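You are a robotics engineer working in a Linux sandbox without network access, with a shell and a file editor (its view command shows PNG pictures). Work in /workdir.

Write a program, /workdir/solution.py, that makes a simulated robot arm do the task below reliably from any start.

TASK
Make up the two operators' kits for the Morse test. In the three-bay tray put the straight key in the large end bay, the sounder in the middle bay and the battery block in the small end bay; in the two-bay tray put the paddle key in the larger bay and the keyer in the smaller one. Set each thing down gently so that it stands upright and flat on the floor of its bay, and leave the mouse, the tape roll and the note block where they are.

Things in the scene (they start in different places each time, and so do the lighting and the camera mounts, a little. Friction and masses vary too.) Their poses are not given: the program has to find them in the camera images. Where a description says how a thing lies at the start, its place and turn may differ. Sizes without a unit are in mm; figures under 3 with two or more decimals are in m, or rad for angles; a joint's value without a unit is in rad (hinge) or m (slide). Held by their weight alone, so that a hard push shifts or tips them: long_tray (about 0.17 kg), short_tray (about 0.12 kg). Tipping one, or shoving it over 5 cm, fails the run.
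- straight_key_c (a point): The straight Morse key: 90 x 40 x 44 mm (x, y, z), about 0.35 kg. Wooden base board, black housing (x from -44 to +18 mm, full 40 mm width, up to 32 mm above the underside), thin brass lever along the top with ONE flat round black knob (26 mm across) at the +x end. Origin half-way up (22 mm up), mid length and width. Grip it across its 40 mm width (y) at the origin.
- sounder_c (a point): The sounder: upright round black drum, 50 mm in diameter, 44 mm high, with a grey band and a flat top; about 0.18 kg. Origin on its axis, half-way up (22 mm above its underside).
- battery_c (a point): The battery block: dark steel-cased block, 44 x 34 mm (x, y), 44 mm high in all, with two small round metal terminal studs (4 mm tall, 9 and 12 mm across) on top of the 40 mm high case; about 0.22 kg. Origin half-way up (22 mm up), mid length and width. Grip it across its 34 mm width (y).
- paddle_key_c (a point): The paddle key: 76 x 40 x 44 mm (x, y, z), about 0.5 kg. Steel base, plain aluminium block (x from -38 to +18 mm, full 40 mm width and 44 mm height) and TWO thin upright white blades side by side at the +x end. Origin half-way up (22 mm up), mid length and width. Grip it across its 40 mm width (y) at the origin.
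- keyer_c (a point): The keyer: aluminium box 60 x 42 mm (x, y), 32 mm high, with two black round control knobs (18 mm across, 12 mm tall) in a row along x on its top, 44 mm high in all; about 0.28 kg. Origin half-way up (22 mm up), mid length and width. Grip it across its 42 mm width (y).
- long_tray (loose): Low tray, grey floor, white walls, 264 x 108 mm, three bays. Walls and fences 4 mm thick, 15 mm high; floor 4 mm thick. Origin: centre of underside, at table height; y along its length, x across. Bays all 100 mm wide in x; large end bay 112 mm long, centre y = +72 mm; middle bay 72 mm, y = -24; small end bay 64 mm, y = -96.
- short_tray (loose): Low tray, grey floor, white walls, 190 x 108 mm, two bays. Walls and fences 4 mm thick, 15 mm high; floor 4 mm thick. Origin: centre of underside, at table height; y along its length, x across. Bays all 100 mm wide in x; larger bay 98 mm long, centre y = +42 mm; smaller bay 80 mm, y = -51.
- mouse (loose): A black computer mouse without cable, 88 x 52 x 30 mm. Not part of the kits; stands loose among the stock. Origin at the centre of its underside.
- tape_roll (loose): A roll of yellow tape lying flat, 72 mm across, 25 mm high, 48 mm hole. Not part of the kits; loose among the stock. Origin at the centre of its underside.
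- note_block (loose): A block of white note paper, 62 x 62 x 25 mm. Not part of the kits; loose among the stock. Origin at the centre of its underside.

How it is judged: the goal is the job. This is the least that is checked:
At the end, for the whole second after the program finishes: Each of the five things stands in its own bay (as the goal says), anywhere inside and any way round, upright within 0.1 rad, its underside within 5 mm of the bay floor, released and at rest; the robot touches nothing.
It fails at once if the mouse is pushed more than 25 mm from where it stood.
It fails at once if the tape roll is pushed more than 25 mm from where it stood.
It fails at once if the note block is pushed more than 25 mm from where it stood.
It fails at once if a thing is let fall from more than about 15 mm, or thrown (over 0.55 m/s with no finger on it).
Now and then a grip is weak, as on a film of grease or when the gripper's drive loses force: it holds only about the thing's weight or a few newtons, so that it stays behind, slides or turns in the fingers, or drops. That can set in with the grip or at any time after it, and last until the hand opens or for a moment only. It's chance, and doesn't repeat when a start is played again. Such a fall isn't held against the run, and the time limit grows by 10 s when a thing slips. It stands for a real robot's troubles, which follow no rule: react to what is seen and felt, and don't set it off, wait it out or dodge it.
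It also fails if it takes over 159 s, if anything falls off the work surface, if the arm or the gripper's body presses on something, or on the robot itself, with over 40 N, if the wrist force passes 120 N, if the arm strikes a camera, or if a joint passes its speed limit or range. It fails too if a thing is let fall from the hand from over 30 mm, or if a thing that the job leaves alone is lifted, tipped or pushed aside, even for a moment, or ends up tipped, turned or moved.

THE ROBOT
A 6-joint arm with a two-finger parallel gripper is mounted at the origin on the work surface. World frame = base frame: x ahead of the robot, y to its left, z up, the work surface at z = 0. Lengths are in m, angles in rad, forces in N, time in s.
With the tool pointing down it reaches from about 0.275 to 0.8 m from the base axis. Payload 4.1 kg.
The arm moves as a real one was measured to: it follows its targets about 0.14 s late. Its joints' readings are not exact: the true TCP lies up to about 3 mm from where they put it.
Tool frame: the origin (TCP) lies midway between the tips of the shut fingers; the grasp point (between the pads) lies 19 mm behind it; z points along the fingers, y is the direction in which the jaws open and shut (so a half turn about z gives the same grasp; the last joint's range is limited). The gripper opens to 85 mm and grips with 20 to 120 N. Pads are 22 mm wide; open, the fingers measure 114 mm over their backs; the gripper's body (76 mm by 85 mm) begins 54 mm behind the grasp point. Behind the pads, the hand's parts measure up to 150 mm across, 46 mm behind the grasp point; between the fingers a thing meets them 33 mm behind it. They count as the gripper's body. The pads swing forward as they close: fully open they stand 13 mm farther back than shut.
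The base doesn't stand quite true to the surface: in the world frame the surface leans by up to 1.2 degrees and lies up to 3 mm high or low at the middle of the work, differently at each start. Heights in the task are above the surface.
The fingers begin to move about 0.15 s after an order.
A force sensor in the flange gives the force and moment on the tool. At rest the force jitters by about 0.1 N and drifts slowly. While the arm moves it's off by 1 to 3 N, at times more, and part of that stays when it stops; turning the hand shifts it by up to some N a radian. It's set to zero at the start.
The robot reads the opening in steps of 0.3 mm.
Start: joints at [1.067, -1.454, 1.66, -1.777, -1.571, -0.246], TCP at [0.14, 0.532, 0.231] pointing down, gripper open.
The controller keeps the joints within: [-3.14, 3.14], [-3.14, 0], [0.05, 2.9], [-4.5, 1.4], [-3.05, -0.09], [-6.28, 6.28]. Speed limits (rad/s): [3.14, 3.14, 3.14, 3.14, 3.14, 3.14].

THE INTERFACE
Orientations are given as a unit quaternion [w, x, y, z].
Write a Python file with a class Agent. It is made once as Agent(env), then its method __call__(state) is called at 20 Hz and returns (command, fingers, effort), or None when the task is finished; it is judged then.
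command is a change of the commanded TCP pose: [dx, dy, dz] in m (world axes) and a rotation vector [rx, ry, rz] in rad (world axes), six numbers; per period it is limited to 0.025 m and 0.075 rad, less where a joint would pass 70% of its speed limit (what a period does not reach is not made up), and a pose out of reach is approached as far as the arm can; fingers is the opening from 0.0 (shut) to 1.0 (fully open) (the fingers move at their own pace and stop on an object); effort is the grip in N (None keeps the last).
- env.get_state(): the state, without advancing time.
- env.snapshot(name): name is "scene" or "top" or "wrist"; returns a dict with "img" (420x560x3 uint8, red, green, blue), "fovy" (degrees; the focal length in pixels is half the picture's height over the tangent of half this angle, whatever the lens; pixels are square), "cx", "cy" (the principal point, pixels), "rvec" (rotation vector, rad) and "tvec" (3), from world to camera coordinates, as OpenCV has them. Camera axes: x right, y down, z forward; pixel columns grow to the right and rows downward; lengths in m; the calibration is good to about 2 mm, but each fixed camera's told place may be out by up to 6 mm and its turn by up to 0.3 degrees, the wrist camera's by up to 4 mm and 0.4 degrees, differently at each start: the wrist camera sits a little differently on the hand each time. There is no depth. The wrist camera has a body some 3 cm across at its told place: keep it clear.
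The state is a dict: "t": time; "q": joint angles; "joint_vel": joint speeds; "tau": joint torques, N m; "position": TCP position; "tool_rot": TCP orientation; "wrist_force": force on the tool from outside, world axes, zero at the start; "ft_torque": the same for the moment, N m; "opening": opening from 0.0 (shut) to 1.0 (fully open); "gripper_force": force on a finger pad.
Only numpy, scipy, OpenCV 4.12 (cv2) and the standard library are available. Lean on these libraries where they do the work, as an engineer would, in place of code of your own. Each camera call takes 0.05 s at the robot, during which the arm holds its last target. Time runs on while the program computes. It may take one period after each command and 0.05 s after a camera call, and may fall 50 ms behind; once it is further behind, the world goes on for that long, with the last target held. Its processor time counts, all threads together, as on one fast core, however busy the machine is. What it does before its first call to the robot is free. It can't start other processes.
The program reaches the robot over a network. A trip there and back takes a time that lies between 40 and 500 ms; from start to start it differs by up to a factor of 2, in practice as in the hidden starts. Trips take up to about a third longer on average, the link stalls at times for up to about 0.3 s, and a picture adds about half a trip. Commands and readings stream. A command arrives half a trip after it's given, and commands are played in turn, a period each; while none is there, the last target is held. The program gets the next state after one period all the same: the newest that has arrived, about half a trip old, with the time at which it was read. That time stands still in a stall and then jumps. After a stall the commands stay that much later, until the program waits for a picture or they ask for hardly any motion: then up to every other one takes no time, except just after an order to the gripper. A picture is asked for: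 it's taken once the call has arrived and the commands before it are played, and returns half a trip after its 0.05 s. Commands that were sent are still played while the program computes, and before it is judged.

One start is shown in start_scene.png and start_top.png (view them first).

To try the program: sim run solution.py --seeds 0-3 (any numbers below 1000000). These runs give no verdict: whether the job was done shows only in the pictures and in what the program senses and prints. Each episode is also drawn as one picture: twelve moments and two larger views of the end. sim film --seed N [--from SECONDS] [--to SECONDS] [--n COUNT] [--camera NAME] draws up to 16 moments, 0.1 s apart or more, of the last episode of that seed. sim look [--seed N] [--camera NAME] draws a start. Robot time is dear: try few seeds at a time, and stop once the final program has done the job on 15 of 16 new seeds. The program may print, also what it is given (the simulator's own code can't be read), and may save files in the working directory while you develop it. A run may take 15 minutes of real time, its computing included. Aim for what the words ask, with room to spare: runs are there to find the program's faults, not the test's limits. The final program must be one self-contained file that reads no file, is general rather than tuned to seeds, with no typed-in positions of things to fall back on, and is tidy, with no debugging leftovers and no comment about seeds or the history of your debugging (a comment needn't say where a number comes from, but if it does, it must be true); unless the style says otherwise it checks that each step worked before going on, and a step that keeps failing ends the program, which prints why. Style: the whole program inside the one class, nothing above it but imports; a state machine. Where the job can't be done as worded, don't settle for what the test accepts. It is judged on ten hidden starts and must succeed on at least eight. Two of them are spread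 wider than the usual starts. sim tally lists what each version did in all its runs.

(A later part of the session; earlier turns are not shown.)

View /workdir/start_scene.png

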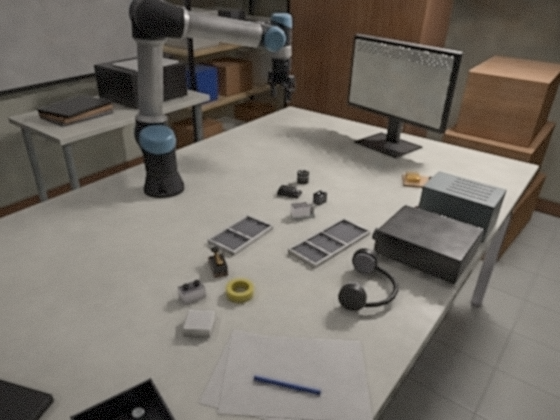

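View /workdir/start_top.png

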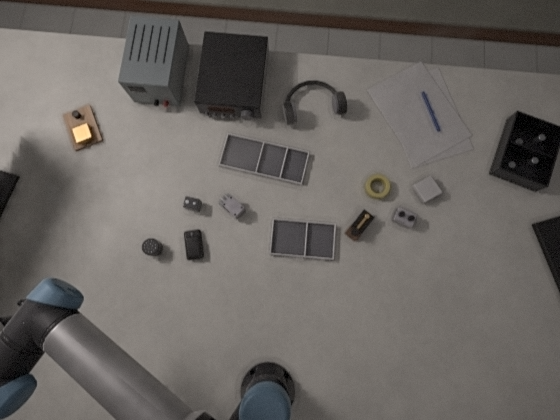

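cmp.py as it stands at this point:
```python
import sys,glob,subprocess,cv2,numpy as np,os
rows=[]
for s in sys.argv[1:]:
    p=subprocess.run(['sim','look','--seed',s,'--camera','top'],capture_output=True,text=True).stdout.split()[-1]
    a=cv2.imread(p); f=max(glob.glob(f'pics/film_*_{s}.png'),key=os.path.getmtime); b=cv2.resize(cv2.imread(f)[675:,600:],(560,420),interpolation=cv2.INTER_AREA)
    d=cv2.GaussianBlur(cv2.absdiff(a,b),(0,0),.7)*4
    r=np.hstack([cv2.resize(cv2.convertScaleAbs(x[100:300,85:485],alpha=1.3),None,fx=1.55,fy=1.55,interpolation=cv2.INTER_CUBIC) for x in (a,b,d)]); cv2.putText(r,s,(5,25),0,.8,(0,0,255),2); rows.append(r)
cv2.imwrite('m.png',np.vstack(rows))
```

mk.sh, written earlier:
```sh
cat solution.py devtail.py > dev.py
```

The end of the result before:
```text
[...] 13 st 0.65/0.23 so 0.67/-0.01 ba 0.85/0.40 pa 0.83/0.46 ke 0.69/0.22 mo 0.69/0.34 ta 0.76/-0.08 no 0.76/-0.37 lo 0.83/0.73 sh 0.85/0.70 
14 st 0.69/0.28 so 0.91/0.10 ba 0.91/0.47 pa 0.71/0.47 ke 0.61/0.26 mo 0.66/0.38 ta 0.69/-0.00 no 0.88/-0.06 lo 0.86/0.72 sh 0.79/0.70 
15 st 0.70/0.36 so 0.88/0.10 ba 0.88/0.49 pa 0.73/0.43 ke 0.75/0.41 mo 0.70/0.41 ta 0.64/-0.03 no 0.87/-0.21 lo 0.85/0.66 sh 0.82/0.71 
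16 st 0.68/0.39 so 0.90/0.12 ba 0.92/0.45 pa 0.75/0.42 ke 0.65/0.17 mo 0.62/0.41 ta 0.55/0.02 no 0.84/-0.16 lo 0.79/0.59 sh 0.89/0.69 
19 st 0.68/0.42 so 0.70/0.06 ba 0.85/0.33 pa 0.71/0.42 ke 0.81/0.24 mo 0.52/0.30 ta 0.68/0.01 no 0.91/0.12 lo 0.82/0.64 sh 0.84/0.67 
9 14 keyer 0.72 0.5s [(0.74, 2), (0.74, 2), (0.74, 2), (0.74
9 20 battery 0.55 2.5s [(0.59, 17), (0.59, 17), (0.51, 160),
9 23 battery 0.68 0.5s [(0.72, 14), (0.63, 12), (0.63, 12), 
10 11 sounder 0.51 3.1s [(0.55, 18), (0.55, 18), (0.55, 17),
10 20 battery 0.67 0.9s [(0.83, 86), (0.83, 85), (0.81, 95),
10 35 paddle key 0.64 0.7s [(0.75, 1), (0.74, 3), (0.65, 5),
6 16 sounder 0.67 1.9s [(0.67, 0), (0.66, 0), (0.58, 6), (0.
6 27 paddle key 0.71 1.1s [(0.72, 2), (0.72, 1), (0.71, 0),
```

```bash
cd /workdir; md5sum solution.py; sim run solution.py --seeds 200-207 | grep -v 'stands in its bay$\|printed:\|drawn'
```

```text
a529b1d8d2f1871d28e6034211602969  solution.py
seed 200: ran (100.72 s, 8.69 s of it while the program computed)
  peaks (forces smoothed over 0.04 s; joint_speed as a share of its limit): {'wrist_N': 16.61, 'joint_speed': 0.56}
     99.3 s: both kits are complete
seed 201: ran (100.36 s, 8.7 s of it while the program computed)
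  peaks (forces smoothed over 0.04 s; joint_speed as a share of its limit): {'wrist_N': 19.67, 'joint_speed': 0.49}
     98.9 s: both kits are complete
seed 202: ran (120.31 s, 11.1 s of it while the program computed)
  peaks (forces smoothed over 0.04 s; joint_speed as a share of its limit): {'wrist_N': 25.19, 'joint_speed': 0.5}
     21.8 s: sounder: the grip gave way, putting it down to grip afresh
     24.9 s: sounder: too little force felt at the surface, the picture will have to tell
     95.4 s: paddle key: the grip gave way, putting it down to grip afresh
     98.3 s: paddle key: too little force felt at the surface, the picture will have to tell
    118.8 s: both kits are complete
seed 203: ran (115.89 s, 8.97 s of it while the program computed)
  peaks (forces smoothed over 0.04 s; joint_speed as a share of its limit): {'wrist_N': 17.15, 'joint_speed': 0.5}
     89.0 s: battery: the grip gave way, putting it down to grip afresh
    114.4 s: both kits are complete
seed 204: ran (103.2 s, 9.81 s of it while the program computed)
  peaks (forces smoothed over 0.04 s; joint_speed as a share of its limit): {'wrist_N': 8.54, 'joint_speed': 0.55}
    101.8 s: both kits are complete
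seed 205: ran (105.5 s, 10.13 s of it while the program computed)
  peaks (forces smoothed over 0.04 s; joint_speed as a share of its limit): {'wrist_N': 14.25, 'joint_speed': 0.51}
    104.0 s: both kits are complete
seed 206: ran (102.62 s, 8.93 s of it while the program computed)
  peaks (forces smoothed over 0.04 s; joint_speed as a share of its limit): {'wrist_N': 13.36, 'joint_speed': 0.51}
     74.1 s: sounder: the grip gave way over its bay
    101.2 s: both kits are complete
seed 207: ran (115.92 s, 9.93 s of it while the program computed)
  peaks (forces smoothed over 0.04 s; joint_speed as a share of its limit): {'wrist_N': 12.97, 'joint_speed': 0.5}
     88.5 s: sounder: the grip gave way, putting it down to grip afresh
    114.4 s: both kits are complete
8 run
```

```bash
cd /workdir; sim run solution.py --seeds 208-215 | grep -v 's: [a-z ]*: stands in its bay$\|printed:\|drawn'; sim film --seed 200 --camera top --n 2; python3 -c "
import cv2,glob,os
f=max(glob.glob('pics/part*'),key=os.path.getmtime); print(f,cv2.imread(f).shape)"
```

```text
seed 208: ran (98.56 s, 9.37 s of it while the program computed)
  peaks (forces smoothed over 0.04 s; joint_speed as a share of its limit): {'wrist_N': 15.47, 'joint_speed': 0.57}
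     97.1 s: both kits are complete
seed 209: ran (99.19 s, 10.1 s of it while the program computed)
  peaks (forces smoothed over 0.04 s; joint_speed as a share of its limit): {'wrist_N': 23.0, 'joint_speed': 0.51}
     97.7 s: both kits are complete
seed 210: ran (99.77 s, 9.1 s of it while the program computed)
  peaks (forces smoothed over 0.04 s; joint_speed as a share of its limit): {'wrist_N': 14.56, 'joint_speed': 0.5}
     89.7 s: straight key: the grip gave way over its bay
     98.3 s: both kits are complete
seed 211: ran (102.65 s, 9.57 s of it while the program computed)
  peaks (forces smoothed over 0.04 s; joint_speed as a share of its limit): {'wrist_N': 12.77, 'joint_speed': 0.51}
    101.2 s: both kits are complete
seed 212: stopped at 169.01 s: out of time (169.01 s, 25.69 s of it while the program computed)
  peaks (forces smoothed over 0.04 s; joint_speed as a share of its limit): {'wrist_N': 12.11, 'joint_speed': 0.51}
     30.6 s: straight key: not seen standing in its bay
     33.2 s: straight key: found again, 0 degrees from upright
     49.5 s: keyer: not seen where expected
     52.2 s: keyer: found again, 0 degrees from upright
     71.2 s: sounder: not seen where expected
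     73.9 s: sounder: found again, 0 degrees from upright
     94.4 s: battery: not seen where expected
     97.0 s: battery: found again, 0 degrees from upright
    115.9 s: paddle key: not seen where expected
    118.7 s: paddle key: found again, 0 degrees from upright
    136.5 s: straight key: no longer stands in its bay
    139.2 s: straight key: found again, 0 degrees from upright
    148.2 s: straight key: the grip gave way over its bay
    158.1 s: straight key: no longer stands in its bay
    160.9 s: straight key: found again, 0 degrees from upright
seed 213: ran (108.12 s, 9.67 s of it while the program computed)
  peaks (forces smoothed over 0.04 s; joint_speed as a share of its limit): {'wrist_N': 15.41, 'joint_speed': 0.53}
     53.0 s: sounder: the fingers did not get a firm hold
    106.7 s: both kits are complete
seed 214: ran (99.86 s, 10.17 s of it while the program computed)
  peaks (forces smoothed over 0.04 s; joint_speed as a share of its limit): {'wrist_N': 14.13, 'joint_speed': 0.54}
     98.4 s: both kits are complete
seed 215: ran (102.15 s, 8.79 s of it while the program computed)
  peaks (forces smoothed over 0.04 s; joint_speed as a share of its limit): {'wrist_N': 12.38, 'joint_speed': 0.49}
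    100.7 s: both kits are complete
8 run
picture: /workdir/pics/part_3_200.png
pics/part_3_200.png (450, 1200, 3)
```

```bash
cd /workdir; cat > cmp.py <<'E'
import sys,glob,subprocess,cv2,numpy as np,os
END={200:99.3,201:98.9,202:118.8,203:114.4,204:101.8,205:104.0,206:101.2,207:114.4,208:97.1,209:97.7,210:98.3,211:101.2,212:167,213:106.7,214:98.4,215:100.7}
def film(s,cam,t0,t1):
    p=subprocess.run(['sim','film','--seed',str(s),'--camera',cam,'--n','2','--from',str(t0),'--to',str(t1)],capture_output=True,text=True).stdout.split()[-1]
    im=cv2.imread(p); return im[:,:600],im[:,600:]
rows=[]
for s,T in END.items():
    a,b=film(s,'top',0,T); w0,w1=film(s,'wrist',round(T-2.0,1),T)
    c=lambda x:x[110:330,90:520]
    d=cv2.convertScaleAbs(cv2.GaussianBlur(cv2.absdiff(c(a),c(b)),(0,0),.7).max(2),alpha=4)
    r=np.hstack([cv2.convertScaleAbs(c(a),alpha=1.3),cv2.cvtColor(d,cv2.COLOR_GRAY2BGR)]+[cv2.convertScaleAbs(w[30:250,70:530],alpha=1.4) for w in(w0,w1)]); cv2.putText(r,str(s),(5,25),0,.8,(0,0,255),2); rows.append(r)
cv2.imwrite('m.png',np.vstack(rows[:8])); cv2.imwrite('m1.png',np.vstack(rows[8:]))
E
python3 cmp.py; sim film --seed 212 --camera wrist --from 1.8 --to 31 --n 16; cp $(ls -t pics/part* | head -1) m2.png
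```

View /workdir/m.png

View /workdir/m1.png

View /workdir/m2.png

```text
picture: /workdir/pics/part_36_212.png
```

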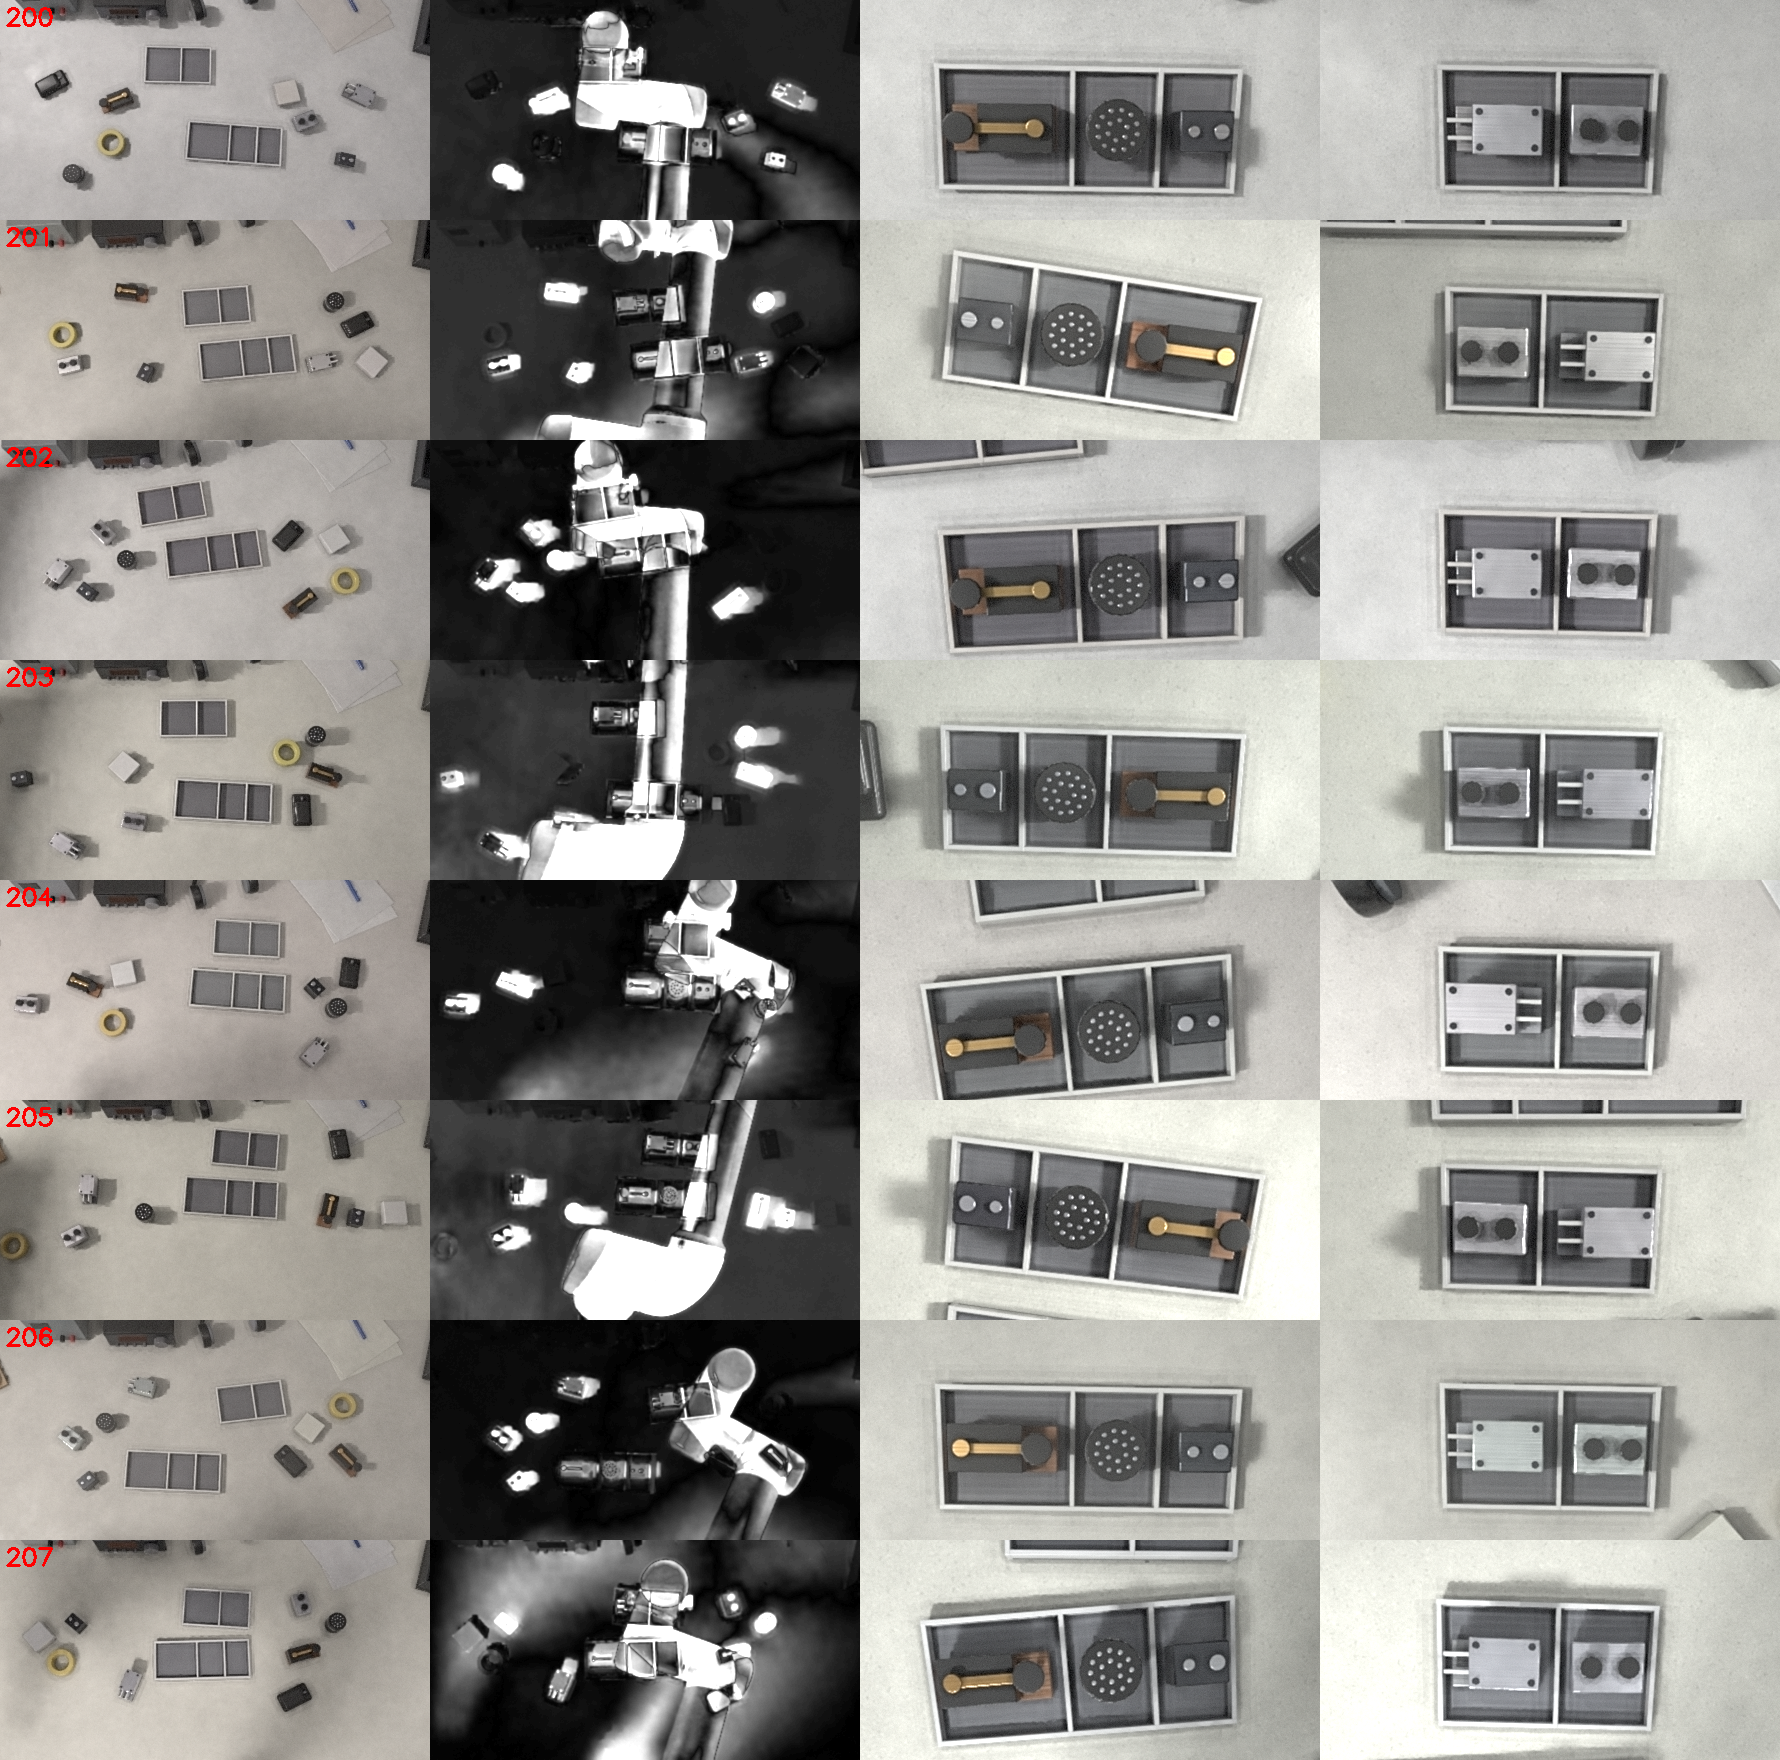

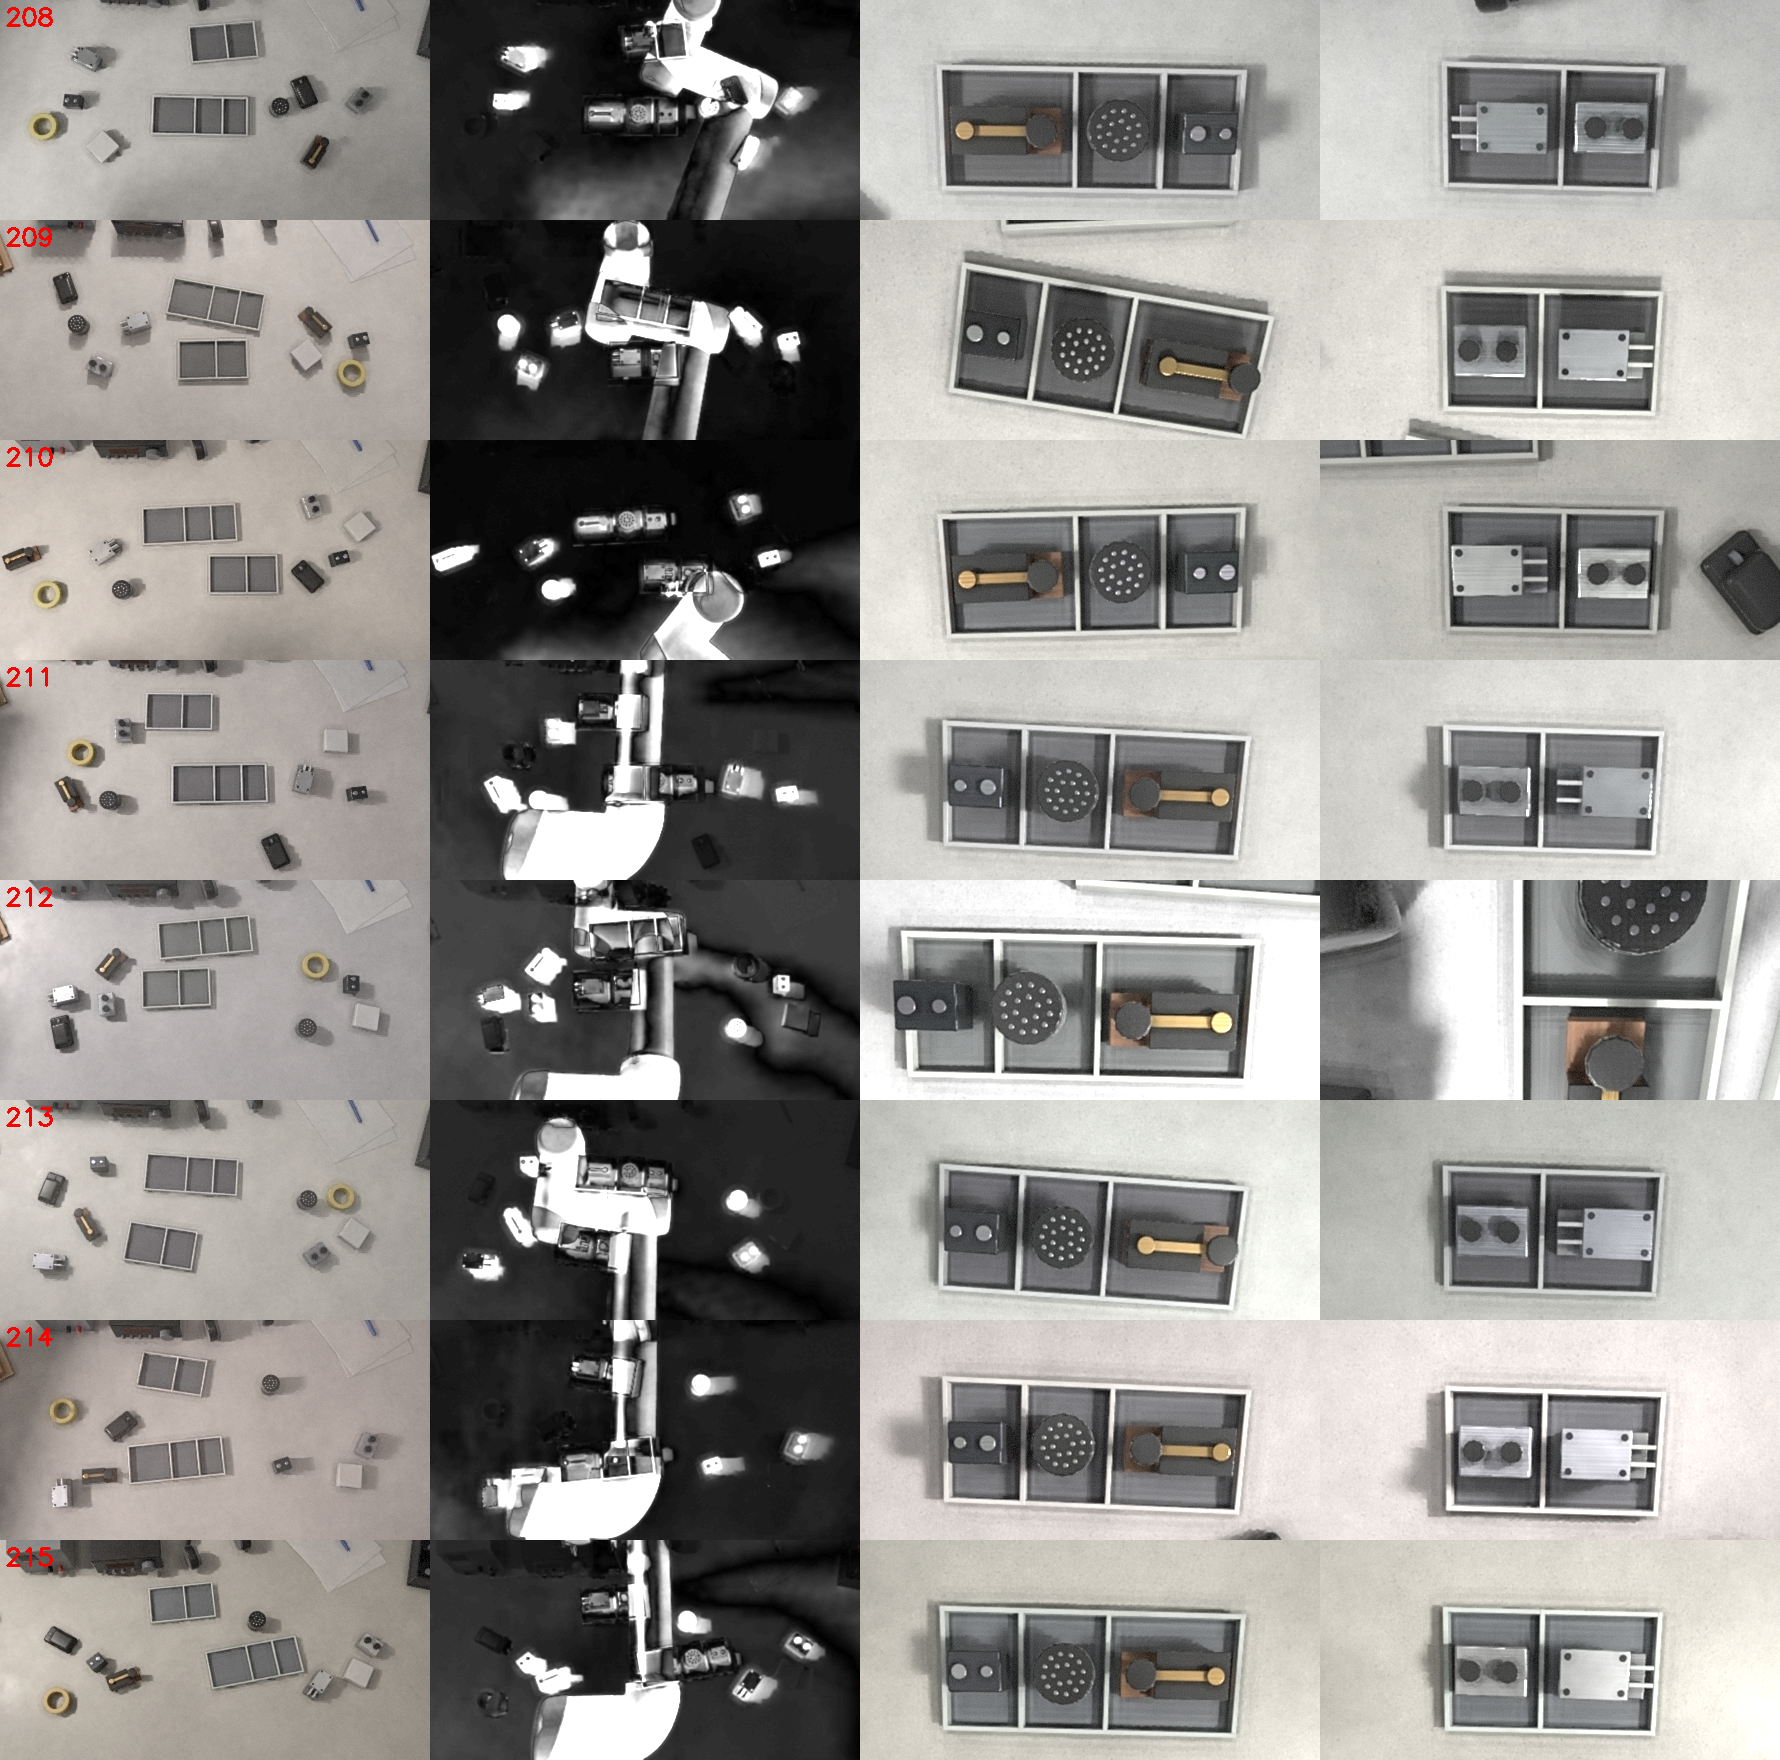

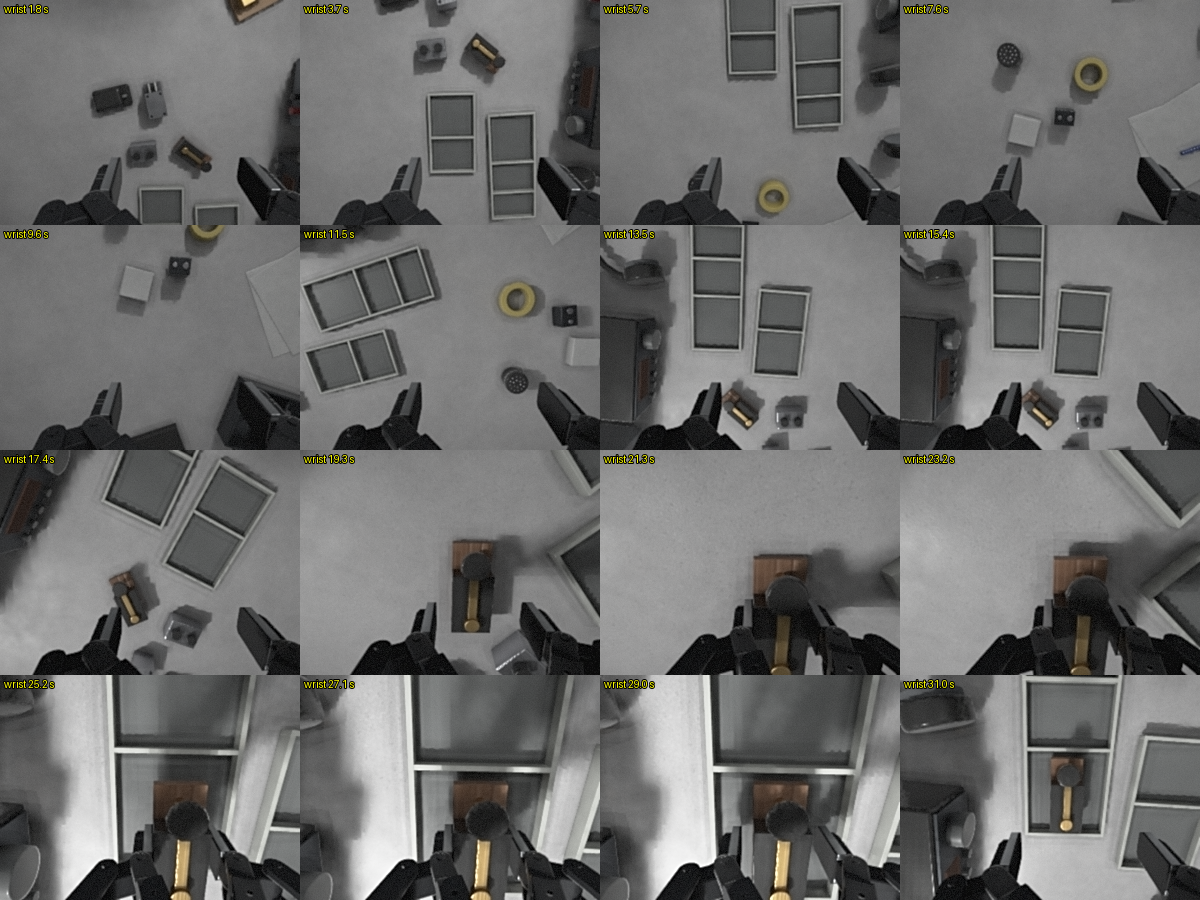

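```bash
cd /workdir; md5sum solution.py; grep -n -i 'seed\|pickle\|open(\|debug' solution.py; grep -n '^[a-zA-Z]' solution.py; sim tally | tail -30; mkdir -p dev && mv an.py cmp.py dev.py devtail.py drop.py inj.py mk.sh probe.py rect.py sv.py t*.py z.py m*.png data dev/; ls
```

```text
a529b1d8d2f1871d28e6034211602969  solution.py
1:from itertools import product
3:import cv2
4:import numpy as np
5:from scipy.interpolate import make_interp_spline
6:from scipy.ndimage import gaussian_filter1d, map_coordinates, percentile_filter
7:from scipy.optimize import least_squares
8:from scipy.spatial.transform import Rotation, Slerp
11:class Agent:
versions 1-1: 1 runs
version 2, probe.py: 5 runs, on seeds 2-6; peak wrist force 3 N, highest fall 0 mm, largest shift of a thing to be left alone 0 mm
version 3, dev.py: 1 runs, on seeds 1; peak wrist force 27 N, highest fall 0 mm, largest shift of a thing to be left alone 0 mm
version 4, dev.py: 4 runs, on seeds 2-5; peak wrist force 12 N, highest fall 0 mm, largest shift of a thing to be left alone 0 mm
version 5, dev.py: 4 runs, on seeds 2-5; peak wrist force 21 N, highest fall 0 mm, largest shift of a thing to be left alone 0 mm
version 6, drop.py: 2 runs, on seeds 7-8; peak wrist force 28 N, highest fall 7 mm, largest shift of a thing to be left alone 0 mm
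version 7, dev.py: 4 runs, on seeds 9-12; peak wrist force 20 N, highest fall 0 mm, largest shift of a thing to be left alone 0 mm
version 8, drop.py: 1 runs, on seeds 13; peak wrist force 46 N, highest fall 11 mm, largest shift of a thing to be left alone 0 mm
version 9, drop.py: 2 runs, on seeds 13-14; peak wrist force 24 N, highest fall 45 mm, largest shift of a thing to be left alone 0 mm
version 10, drop.py: 1 runs, on seeds 13; peak wrist force 17 N, highest fall 11 mm, largest shift of a thing to be left alone 0 mm
version 11, solution.py: 8 runs, on seeds 100-107; peak wrist force 20 N, highest fall 0 mm, largest shift of a thing to be left alone 0 mm
version 12, sv.py: 1 runs, on seeds 103; peak wrist force 3 N, highest fall 0 mm, largest shift of a thing to be left alone 0 mm
version 13, solution.py as it stands: 16 runs, on seeds 200-215; peak wrist force 25 N, highest fall 0 mm, largest shift of a thing to be left alone 0 mm
dev
pics
solution.py
start_scene.png
start_top.png
```

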